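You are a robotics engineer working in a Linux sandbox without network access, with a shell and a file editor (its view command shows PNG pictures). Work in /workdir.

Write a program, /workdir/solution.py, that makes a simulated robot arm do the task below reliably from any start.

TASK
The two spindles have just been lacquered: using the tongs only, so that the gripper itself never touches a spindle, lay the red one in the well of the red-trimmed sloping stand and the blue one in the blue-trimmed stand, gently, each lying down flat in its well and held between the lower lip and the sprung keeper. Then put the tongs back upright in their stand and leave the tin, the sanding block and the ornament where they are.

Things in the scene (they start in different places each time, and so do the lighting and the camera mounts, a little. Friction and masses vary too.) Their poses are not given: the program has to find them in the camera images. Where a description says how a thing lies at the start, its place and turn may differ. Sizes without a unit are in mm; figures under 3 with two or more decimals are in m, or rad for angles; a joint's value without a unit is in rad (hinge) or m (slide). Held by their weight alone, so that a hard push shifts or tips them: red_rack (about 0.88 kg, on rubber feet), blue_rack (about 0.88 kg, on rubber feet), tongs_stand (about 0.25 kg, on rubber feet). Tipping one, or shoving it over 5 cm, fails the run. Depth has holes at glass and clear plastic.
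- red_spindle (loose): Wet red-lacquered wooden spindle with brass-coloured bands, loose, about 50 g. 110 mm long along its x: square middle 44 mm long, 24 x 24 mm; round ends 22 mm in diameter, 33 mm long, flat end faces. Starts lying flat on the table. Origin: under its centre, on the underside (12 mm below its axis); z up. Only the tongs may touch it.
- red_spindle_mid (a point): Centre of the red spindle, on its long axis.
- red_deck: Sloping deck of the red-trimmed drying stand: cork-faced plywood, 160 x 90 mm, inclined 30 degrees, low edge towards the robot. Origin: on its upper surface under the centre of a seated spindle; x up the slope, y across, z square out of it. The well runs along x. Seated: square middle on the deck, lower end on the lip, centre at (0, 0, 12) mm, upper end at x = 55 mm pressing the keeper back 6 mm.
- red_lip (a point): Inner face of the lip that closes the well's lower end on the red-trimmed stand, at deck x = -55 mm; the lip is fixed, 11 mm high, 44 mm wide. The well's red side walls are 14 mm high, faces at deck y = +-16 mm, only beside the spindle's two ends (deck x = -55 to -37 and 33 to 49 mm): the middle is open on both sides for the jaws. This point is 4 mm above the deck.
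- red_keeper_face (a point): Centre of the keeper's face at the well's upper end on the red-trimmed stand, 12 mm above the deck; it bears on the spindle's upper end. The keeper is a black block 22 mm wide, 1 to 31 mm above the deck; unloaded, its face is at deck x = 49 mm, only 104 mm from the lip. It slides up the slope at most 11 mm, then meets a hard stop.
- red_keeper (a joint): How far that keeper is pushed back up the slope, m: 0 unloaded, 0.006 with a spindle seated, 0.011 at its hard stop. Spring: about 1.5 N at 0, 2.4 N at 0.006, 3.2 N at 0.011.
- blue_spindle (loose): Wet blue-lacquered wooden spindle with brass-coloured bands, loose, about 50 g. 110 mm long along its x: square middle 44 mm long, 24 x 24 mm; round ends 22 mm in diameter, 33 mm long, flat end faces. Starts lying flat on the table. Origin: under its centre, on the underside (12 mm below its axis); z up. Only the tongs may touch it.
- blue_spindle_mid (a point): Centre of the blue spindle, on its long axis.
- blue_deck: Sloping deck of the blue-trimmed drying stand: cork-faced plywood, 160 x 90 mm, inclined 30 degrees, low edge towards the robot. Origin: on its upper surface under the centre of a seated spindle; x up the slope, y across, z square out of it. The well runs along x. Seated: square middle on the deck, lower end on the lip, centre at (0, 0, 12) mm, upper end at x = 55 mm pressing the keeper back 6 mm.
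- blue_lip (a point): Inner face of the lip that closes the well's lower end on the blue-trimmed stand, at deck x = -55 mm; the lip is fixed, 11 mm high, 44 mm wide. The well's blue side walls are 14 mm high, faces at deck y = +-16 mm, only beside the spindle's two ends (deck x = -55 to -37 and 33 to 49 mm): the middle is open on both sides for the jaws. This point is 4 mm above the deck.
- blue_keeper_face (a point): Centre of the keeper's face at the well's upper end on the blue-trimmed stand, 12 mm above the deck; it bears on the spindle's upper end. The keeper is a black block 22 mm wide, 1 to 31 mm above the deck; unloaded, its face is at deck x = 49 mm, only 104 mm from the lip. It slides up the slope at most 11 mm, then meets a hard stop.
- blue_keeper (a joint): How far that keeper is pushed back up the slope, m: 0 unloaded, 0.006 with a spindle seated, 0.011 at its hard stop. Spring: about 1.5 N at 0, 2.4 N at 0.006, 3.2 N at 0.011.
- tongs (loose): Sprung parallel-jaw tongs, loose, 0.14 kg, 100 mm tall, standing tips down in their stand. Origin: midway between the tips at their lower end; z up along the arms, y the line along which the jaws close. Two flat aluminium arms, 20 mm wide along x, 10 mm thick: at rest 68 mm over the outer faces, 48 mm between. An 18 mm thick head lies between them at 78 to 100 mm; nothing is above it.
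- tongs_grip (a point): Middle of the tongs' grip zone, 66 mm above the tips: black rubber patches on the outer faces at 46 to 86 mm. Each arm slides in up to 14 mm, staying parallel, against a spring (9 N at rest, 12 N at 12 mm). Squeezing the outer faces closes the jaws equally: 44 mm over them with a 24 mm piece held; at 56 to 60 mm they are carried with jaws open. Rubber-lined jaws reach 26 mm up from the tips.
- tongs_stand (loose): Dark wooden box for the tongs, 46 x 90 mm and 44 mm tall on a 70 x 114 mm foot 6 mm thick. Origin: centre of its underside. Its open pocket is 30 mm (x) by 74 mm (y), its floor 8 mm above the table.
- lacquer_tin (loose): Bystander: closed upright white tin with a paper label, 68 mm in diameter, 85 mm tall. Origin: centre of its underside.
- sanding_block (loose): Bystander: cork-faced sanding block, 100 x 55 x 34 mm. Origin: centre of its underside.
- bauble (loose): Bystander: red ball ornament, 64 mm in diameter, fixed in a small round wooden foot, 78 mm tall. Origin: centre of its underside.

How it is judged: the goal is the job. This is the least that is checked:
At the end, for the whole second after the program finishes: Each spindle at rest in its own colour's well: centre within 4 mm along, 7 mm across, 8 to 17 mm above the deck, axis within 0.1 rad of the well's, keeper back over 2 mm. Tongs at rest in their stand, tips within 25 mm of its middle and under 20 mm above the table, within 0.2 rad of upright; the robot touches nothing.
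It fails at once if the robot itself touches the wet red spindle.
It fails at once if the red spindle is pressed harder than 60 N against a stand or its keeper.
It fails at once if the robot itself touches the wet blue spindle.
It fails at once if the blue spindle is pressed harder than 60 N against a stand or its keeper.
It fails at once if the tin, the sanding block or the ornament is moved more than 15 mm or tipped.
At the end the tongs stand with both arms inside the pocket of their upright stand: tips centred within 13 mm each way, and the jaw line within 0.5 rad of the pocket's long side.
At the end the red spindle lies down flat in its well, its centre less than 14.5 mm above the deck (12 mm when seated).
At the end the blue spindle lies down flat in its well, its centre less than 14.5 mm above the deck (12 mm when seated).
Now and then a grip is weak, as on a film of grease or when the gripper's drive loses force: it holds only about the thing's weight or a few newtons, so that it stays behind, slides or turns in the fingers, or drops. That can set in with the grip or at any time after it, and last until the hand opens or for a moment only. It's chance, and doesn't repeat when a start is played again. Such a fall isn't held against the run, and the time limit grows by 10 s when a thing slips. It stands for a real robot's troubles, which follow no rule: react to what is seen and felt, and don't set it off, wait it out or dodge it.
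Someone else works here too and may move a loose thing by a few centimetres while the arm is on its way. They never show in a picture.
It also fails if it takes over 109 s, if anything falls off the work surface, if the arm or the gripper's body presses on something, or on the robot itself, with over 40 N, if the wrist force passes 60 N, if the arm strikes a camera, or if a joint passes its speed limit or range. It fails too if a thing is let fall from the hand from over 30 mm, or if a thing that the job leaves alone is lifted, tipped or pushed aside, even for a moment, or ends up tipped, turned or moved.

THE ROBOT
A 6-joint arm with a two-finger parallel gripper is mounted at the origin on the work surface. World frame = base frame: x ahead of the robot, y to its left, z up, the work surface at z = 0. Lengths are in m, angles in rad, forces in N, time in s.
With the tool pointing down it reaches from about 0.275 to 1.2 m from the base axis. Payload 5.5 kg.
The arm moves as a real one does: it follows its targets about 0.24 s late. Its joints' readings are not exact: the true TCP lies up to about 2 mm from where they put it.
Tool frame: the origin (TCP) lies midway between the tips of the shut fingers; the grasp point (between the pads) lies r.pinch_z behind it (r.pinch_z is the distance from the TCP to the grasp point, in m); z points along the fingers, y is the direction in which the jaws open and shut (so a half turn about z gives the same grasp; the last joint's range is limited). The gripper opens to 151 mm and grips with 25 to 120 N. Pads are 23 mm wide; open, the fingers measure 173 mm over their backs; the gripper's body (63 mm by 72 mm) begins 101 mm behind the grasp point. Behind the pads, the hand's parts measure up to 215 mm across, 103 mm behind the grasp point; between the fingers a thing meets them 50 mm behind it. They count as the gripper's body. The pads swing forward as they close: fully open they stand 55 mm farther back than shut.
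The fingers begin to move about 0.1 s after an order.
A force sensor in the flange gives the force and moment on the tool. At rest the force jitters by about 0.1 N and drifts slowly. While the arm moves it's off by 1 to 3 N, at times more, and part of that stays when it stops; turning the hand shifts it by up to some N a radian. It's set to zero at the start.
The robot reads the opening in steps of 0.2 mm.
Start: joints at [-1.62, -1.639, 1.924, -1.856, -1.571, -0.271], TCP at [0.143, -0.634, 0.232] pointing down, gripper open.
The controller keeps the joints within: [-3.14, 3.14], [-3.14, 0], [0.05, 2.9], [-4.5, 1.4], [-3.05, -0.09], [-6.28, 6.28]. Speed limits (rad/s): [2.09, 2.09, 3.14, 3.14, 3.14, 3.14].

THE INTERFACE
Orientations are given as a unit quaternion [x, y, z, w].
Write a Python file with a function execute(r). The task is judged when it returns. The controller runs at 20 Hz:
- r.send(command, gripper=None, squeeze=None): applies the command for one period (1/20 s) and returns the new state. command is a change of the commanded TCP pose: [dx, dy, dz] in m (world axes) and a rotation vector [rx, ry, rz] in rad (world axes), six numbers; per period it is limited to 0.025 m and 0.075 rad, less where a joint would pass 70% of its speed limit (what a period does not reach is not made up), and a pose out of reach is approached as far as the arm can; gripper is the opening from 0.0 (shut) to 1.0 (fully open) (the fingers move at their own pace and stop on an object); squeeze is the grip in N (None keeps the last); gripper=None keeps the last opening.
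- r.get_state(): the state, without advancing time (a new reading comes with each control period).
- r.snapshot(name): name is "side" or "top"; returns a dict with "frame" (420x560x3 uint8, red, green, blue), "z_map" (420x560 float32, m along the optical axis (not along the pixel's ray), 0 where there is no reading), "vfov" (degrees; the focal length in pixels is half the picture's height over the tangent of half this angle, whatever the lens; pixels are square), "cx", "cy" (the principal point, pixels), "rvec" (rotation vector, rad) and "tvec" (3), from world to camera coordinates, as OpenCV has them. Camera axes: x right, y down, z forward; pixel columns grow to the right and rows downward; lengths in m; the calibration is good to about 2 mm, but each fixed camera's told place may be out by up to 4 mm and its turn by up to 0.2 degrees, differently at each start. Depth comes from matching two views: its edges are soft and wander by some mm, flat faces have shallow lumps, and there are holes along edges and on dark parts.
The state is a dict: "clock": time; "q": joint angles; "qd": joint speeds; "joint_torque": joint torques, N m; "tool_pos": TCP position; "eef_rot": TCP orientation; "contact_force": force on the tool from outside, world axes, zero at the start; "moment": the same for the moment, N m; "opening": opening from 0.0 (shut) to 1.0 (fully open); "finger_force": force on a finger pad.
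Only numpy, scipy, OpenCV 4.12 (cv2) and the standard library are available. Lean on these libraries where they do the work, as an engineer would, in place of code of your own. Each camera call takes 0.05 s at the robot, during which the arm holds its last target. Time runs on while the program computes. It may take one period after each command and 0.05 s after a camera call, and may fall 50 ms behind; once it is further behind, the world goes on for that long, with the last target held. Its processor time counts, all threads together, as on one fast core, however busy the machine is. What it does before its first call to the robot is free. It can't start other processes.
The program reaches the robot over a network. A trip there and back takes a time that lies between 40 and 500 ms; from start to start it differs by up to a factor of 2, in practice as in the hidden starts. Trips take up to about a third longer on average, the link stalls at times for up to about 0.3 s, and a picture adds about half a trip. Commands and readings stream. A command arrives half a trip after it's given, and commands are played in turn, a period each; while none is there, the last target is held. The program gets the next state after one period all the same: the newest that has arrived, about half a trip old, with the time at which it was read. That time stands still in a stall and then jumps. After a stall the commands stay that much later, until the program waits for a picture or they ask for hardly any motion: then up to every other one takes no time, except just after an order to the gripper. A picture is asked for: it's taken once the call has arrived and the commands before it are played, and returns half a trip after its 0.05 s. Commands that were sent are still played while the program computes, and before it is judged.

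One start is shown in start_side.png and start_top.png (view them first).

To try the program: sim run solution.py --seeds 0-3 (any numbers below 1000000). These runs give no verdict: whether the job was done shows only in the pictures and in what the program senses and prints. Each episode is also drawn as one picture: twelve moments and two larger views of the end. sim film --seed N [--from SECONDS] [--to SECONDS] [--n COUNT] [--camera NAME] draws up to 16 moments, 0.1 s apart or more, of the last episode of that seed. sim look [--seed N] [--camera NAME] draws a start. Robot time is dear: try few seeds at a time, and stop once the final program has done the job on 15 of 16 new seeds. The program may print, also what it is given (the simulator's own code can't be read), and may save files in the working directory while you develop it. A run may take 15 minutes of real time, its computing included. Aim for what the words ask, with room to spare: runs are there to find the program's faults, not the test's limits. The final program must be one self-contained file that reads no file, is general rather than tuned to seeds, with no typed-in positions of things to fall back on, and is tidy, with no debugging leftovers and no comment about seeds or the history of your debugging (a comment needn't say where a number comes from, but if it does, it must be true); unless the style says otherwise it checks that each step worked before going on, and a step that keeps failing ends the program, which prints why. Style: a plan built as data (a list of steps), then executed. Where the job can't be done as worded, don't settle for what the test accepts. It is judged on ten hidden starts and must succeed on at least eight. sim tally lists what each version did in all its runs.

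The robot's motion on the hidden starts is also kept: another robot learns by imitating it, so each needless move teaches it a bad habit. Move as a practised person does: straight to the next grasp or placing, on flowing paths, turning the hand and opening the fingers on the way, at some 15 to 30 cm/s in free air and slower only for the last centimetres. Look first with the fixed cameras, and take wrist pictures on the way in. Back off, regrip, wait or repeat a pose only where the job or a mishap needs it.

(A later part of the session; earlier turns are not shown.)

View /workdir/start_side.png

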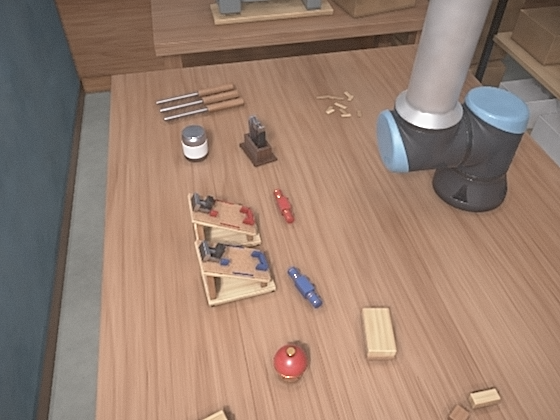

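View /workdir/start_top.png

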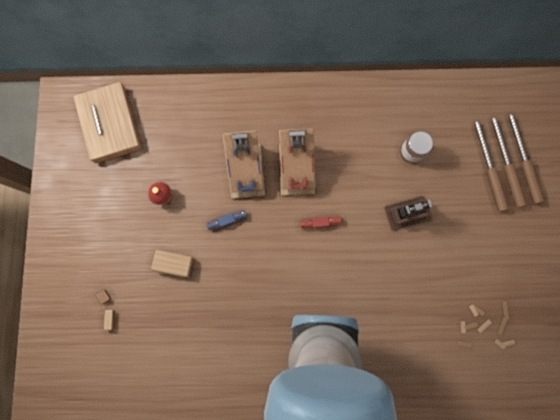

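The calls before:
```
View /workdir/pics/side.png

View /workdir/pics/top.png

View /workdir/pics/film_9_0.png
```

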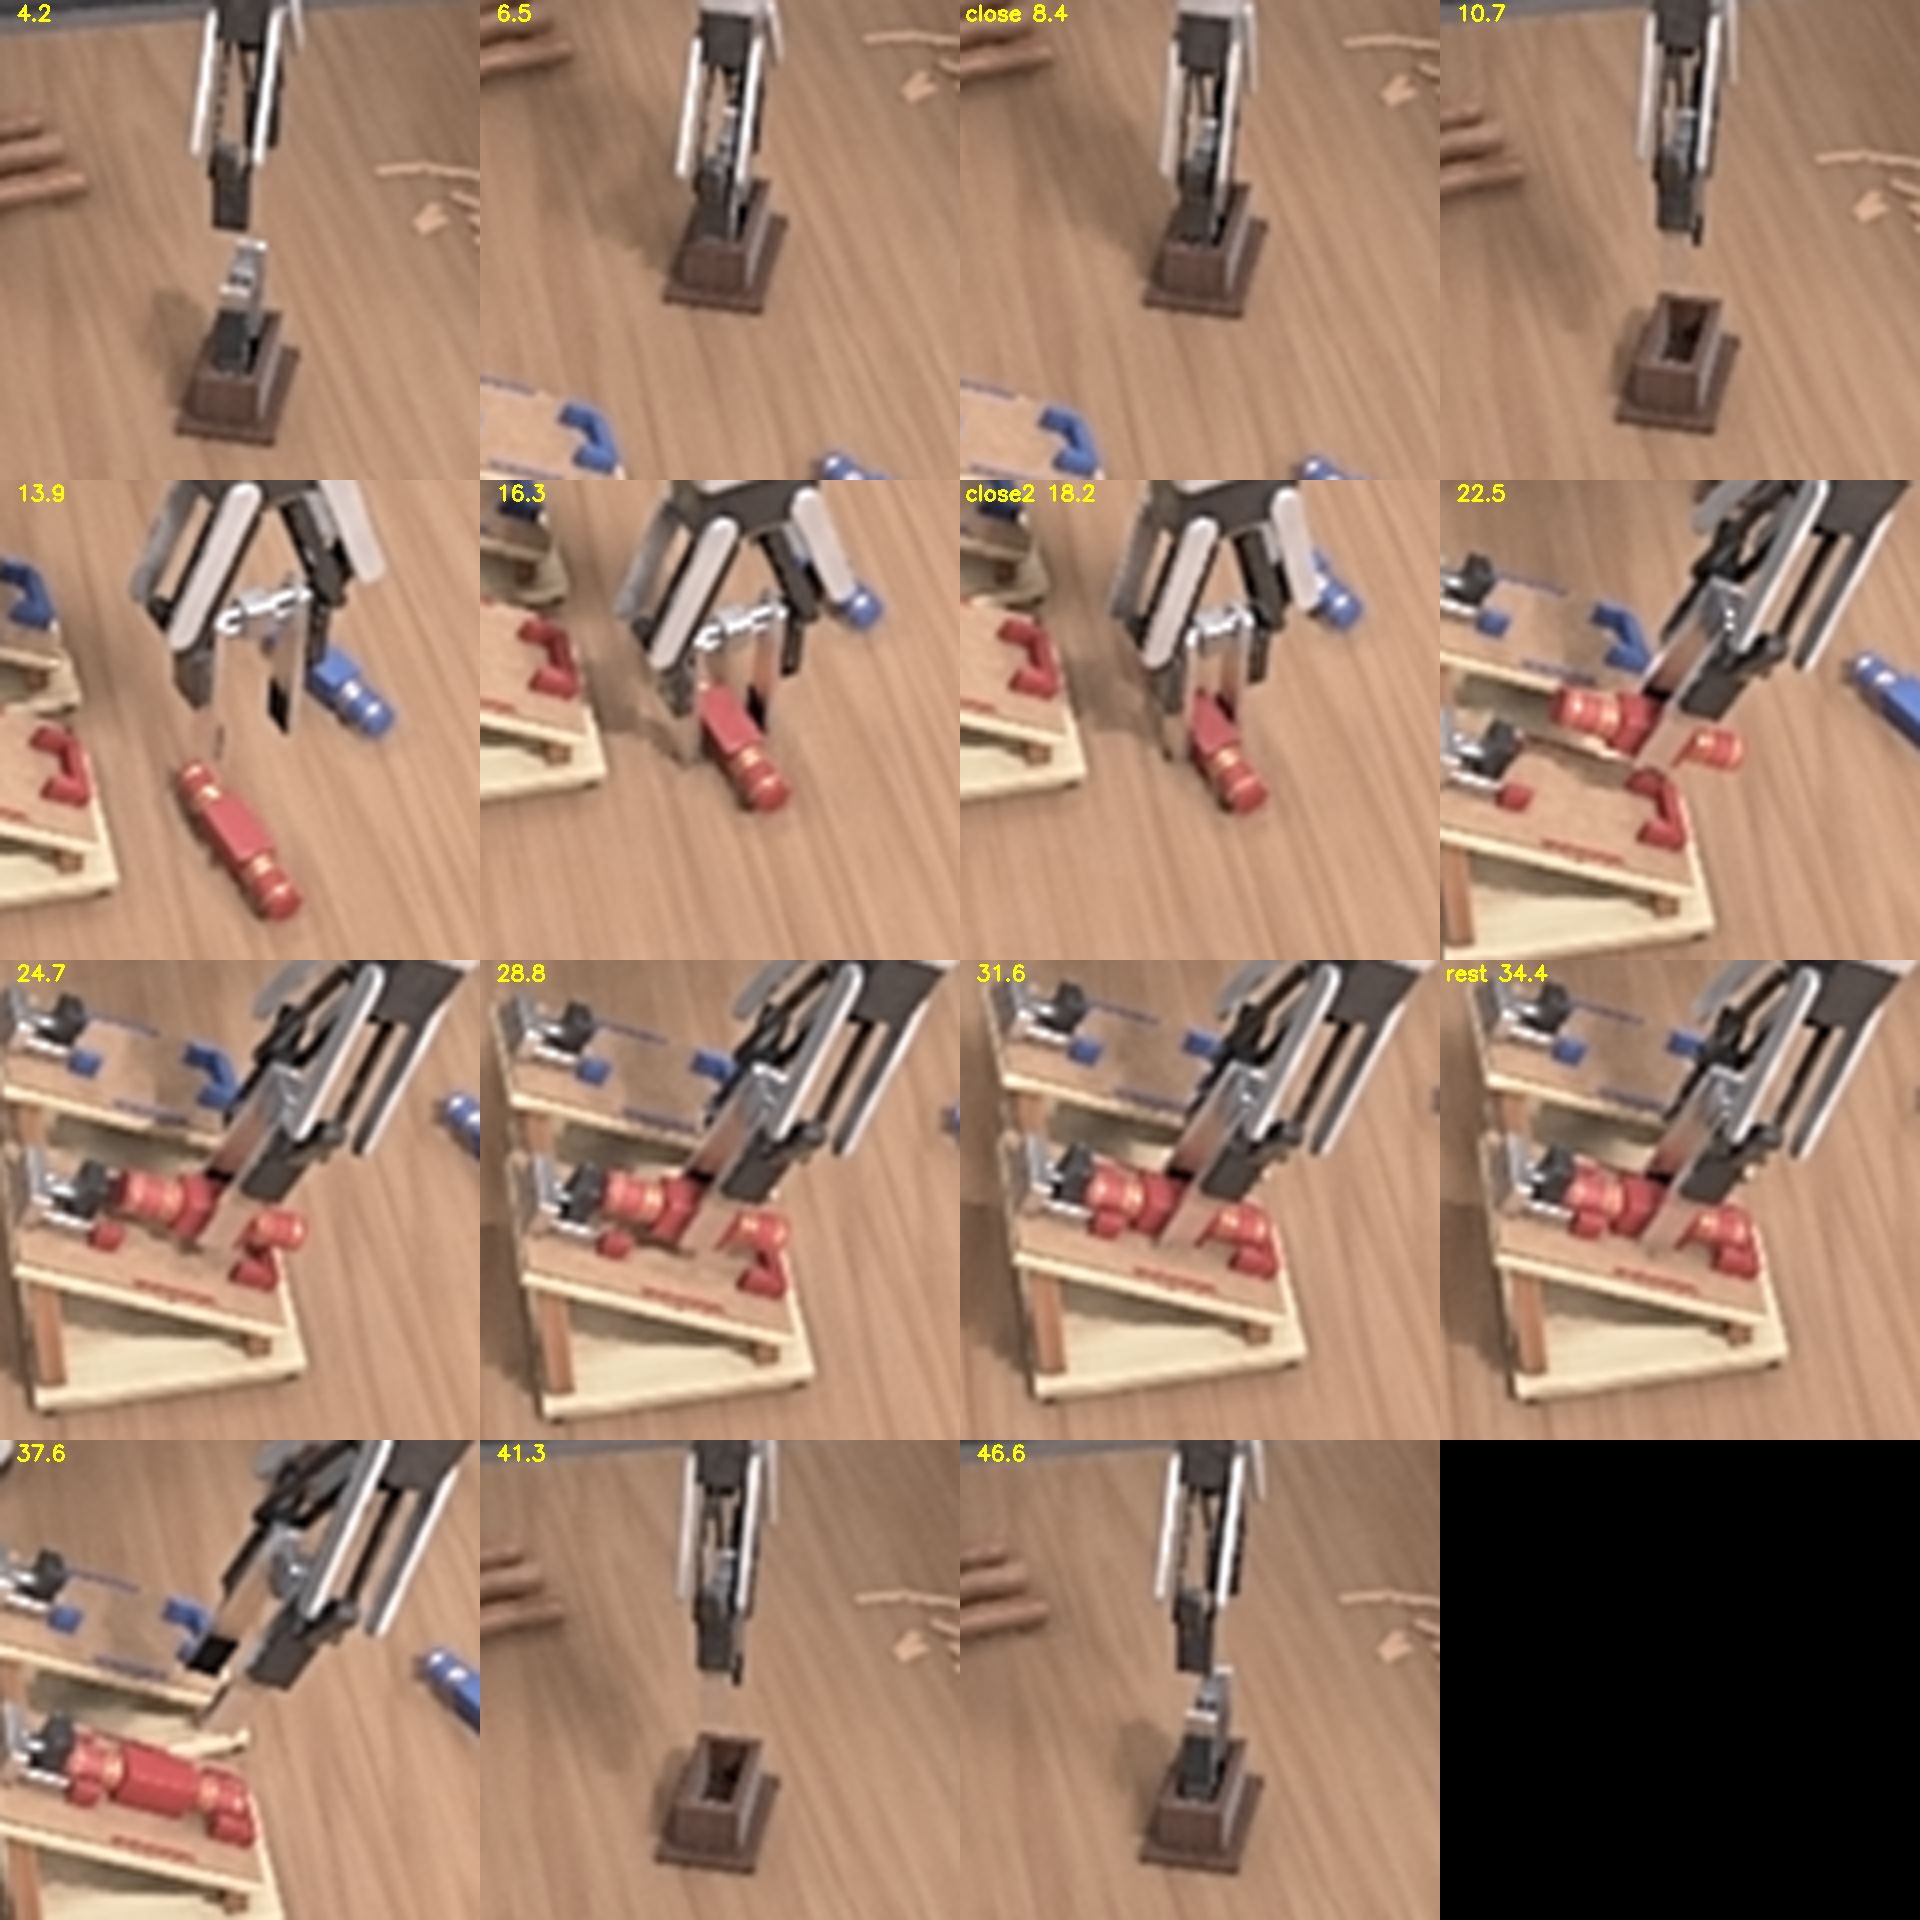

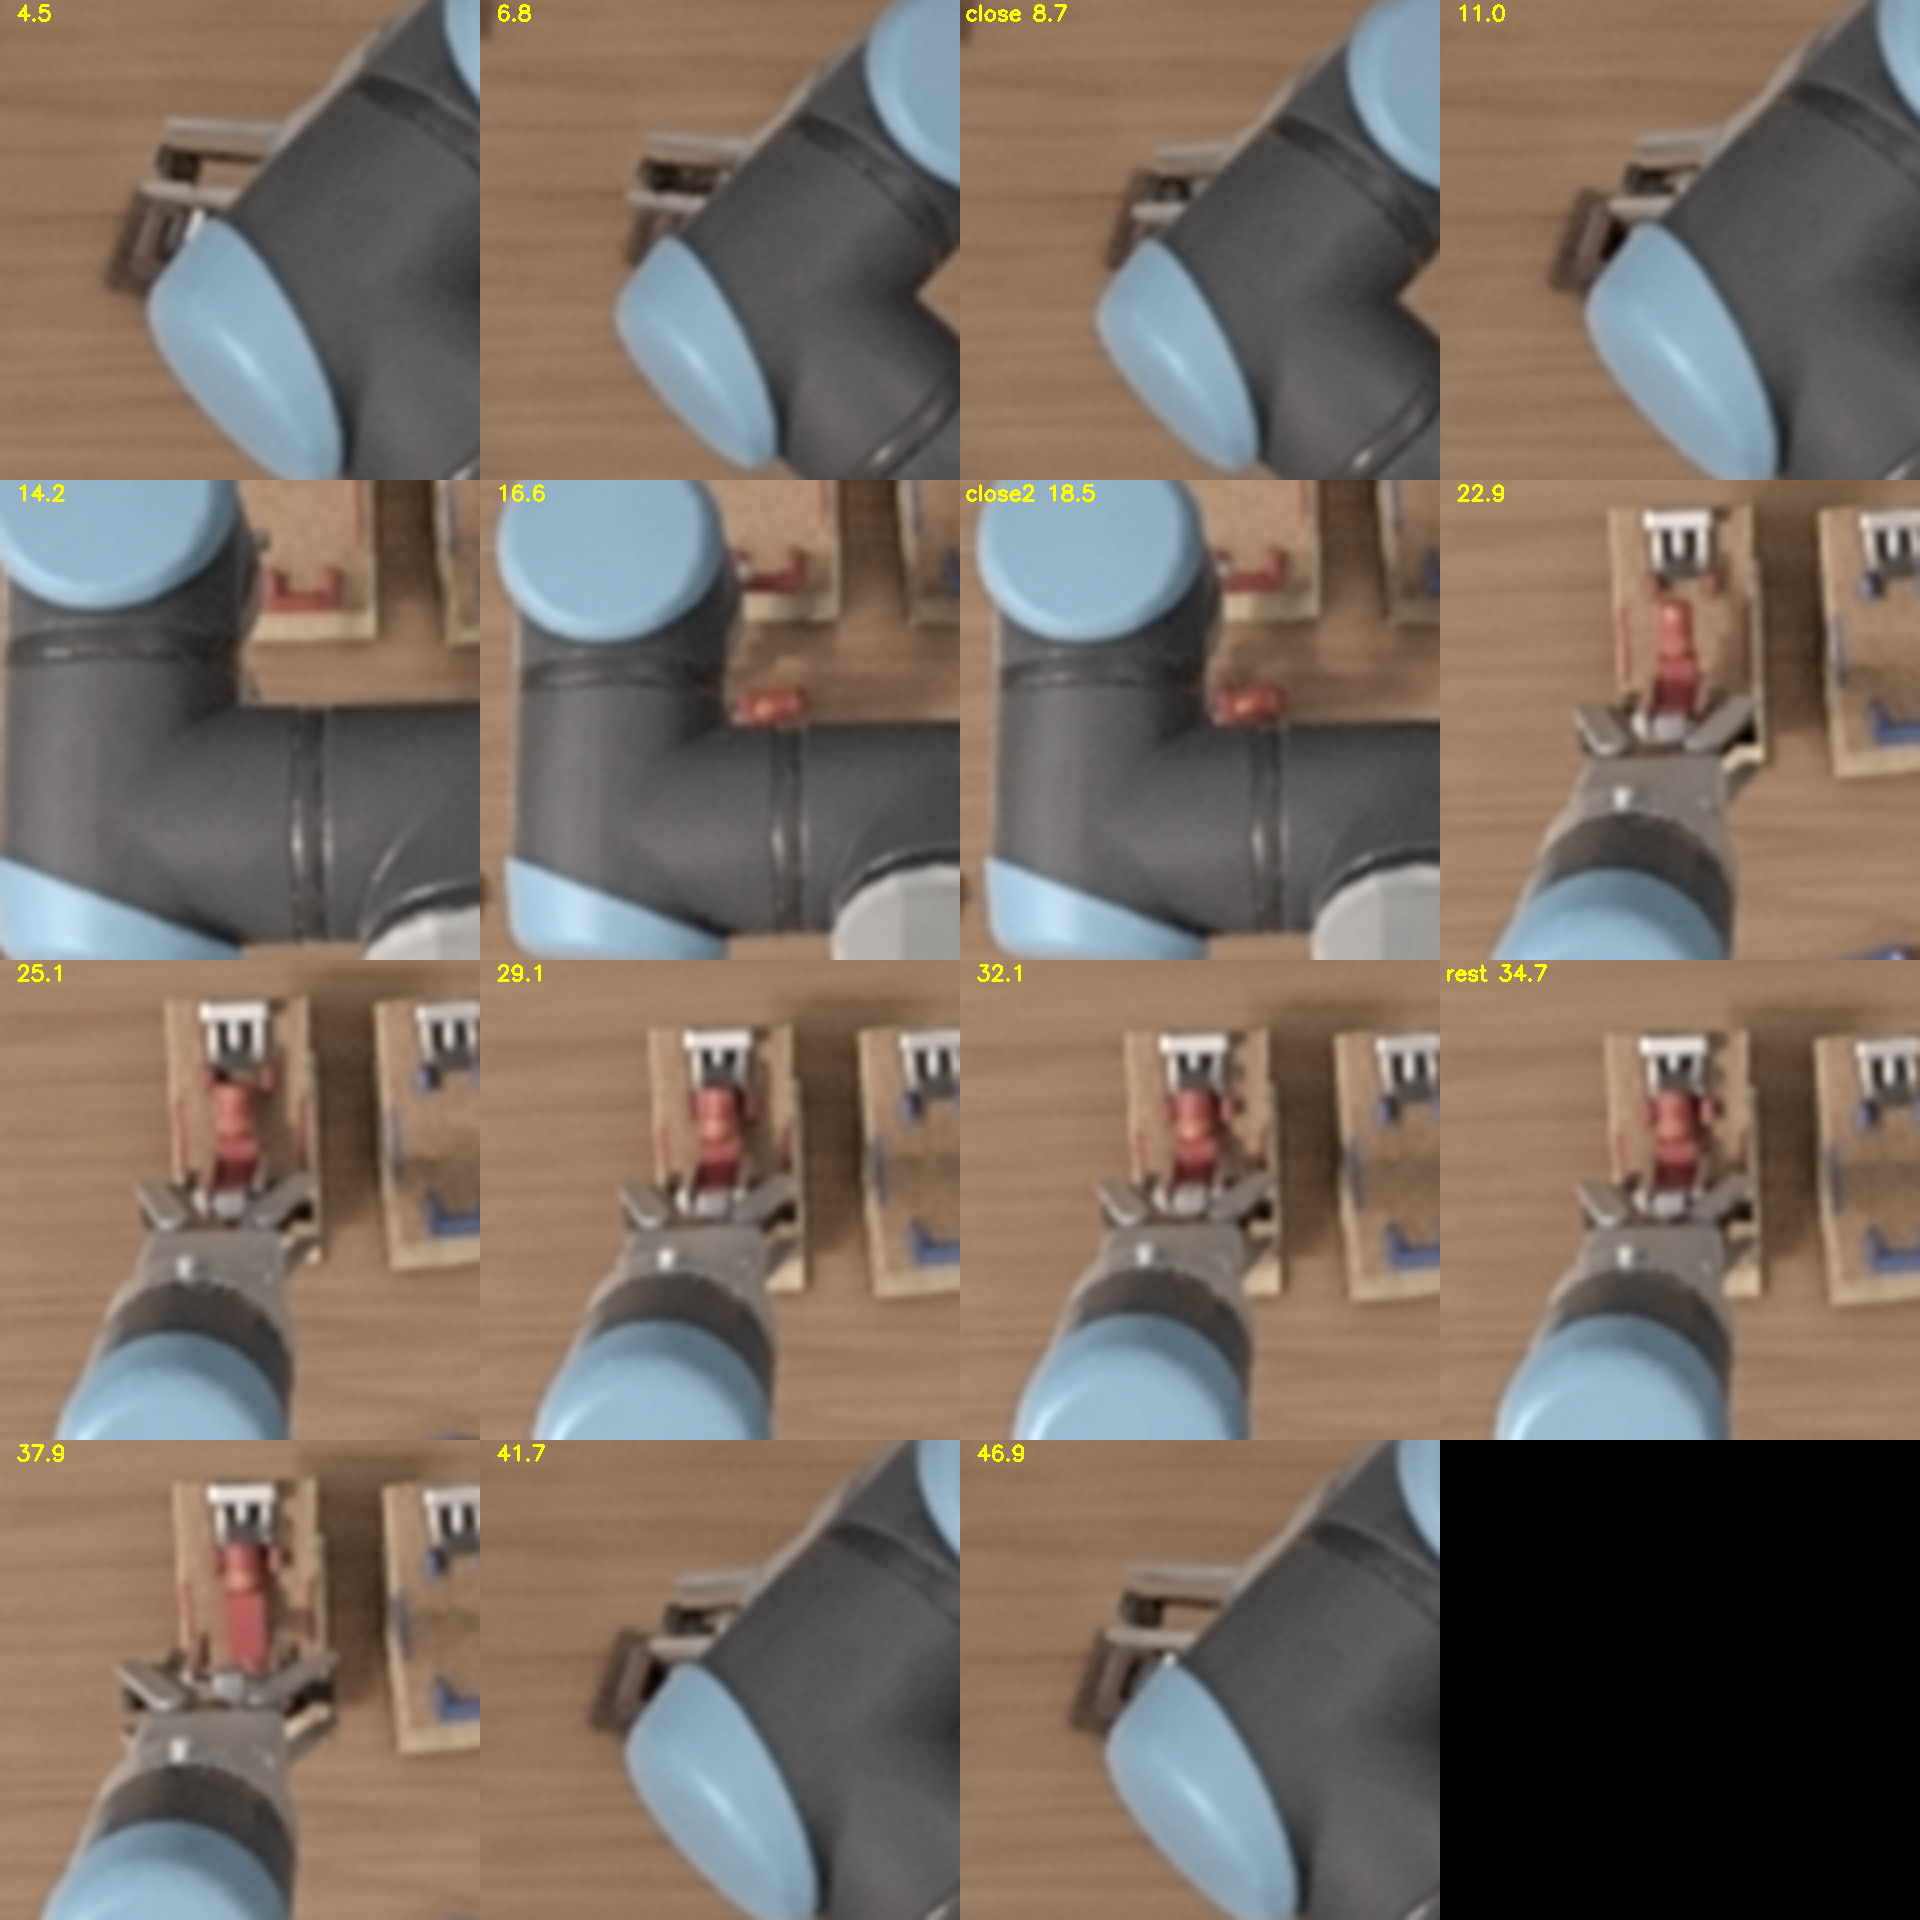

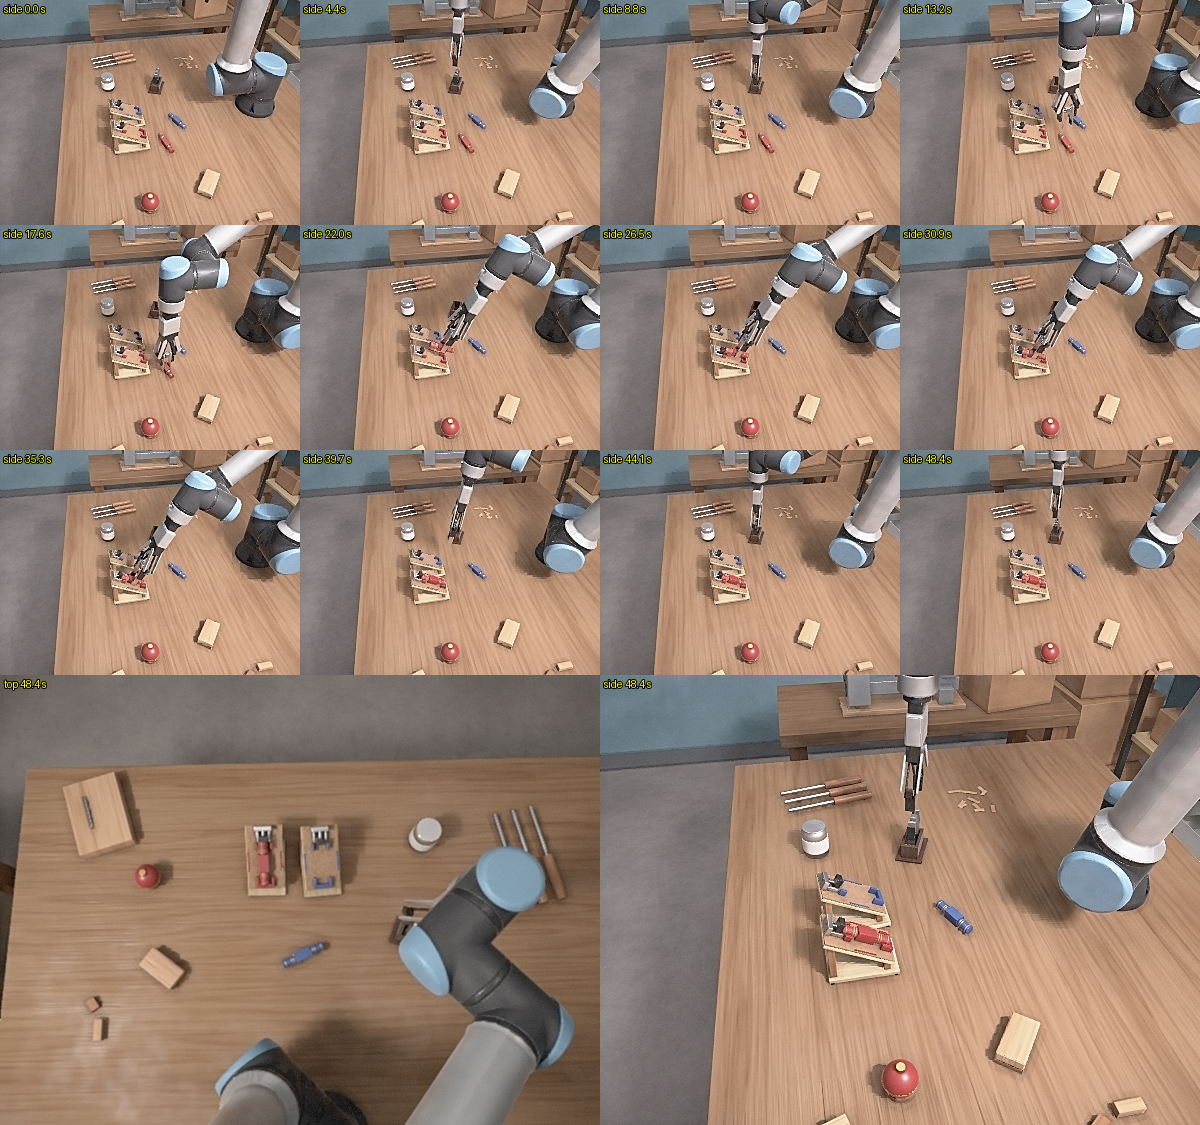

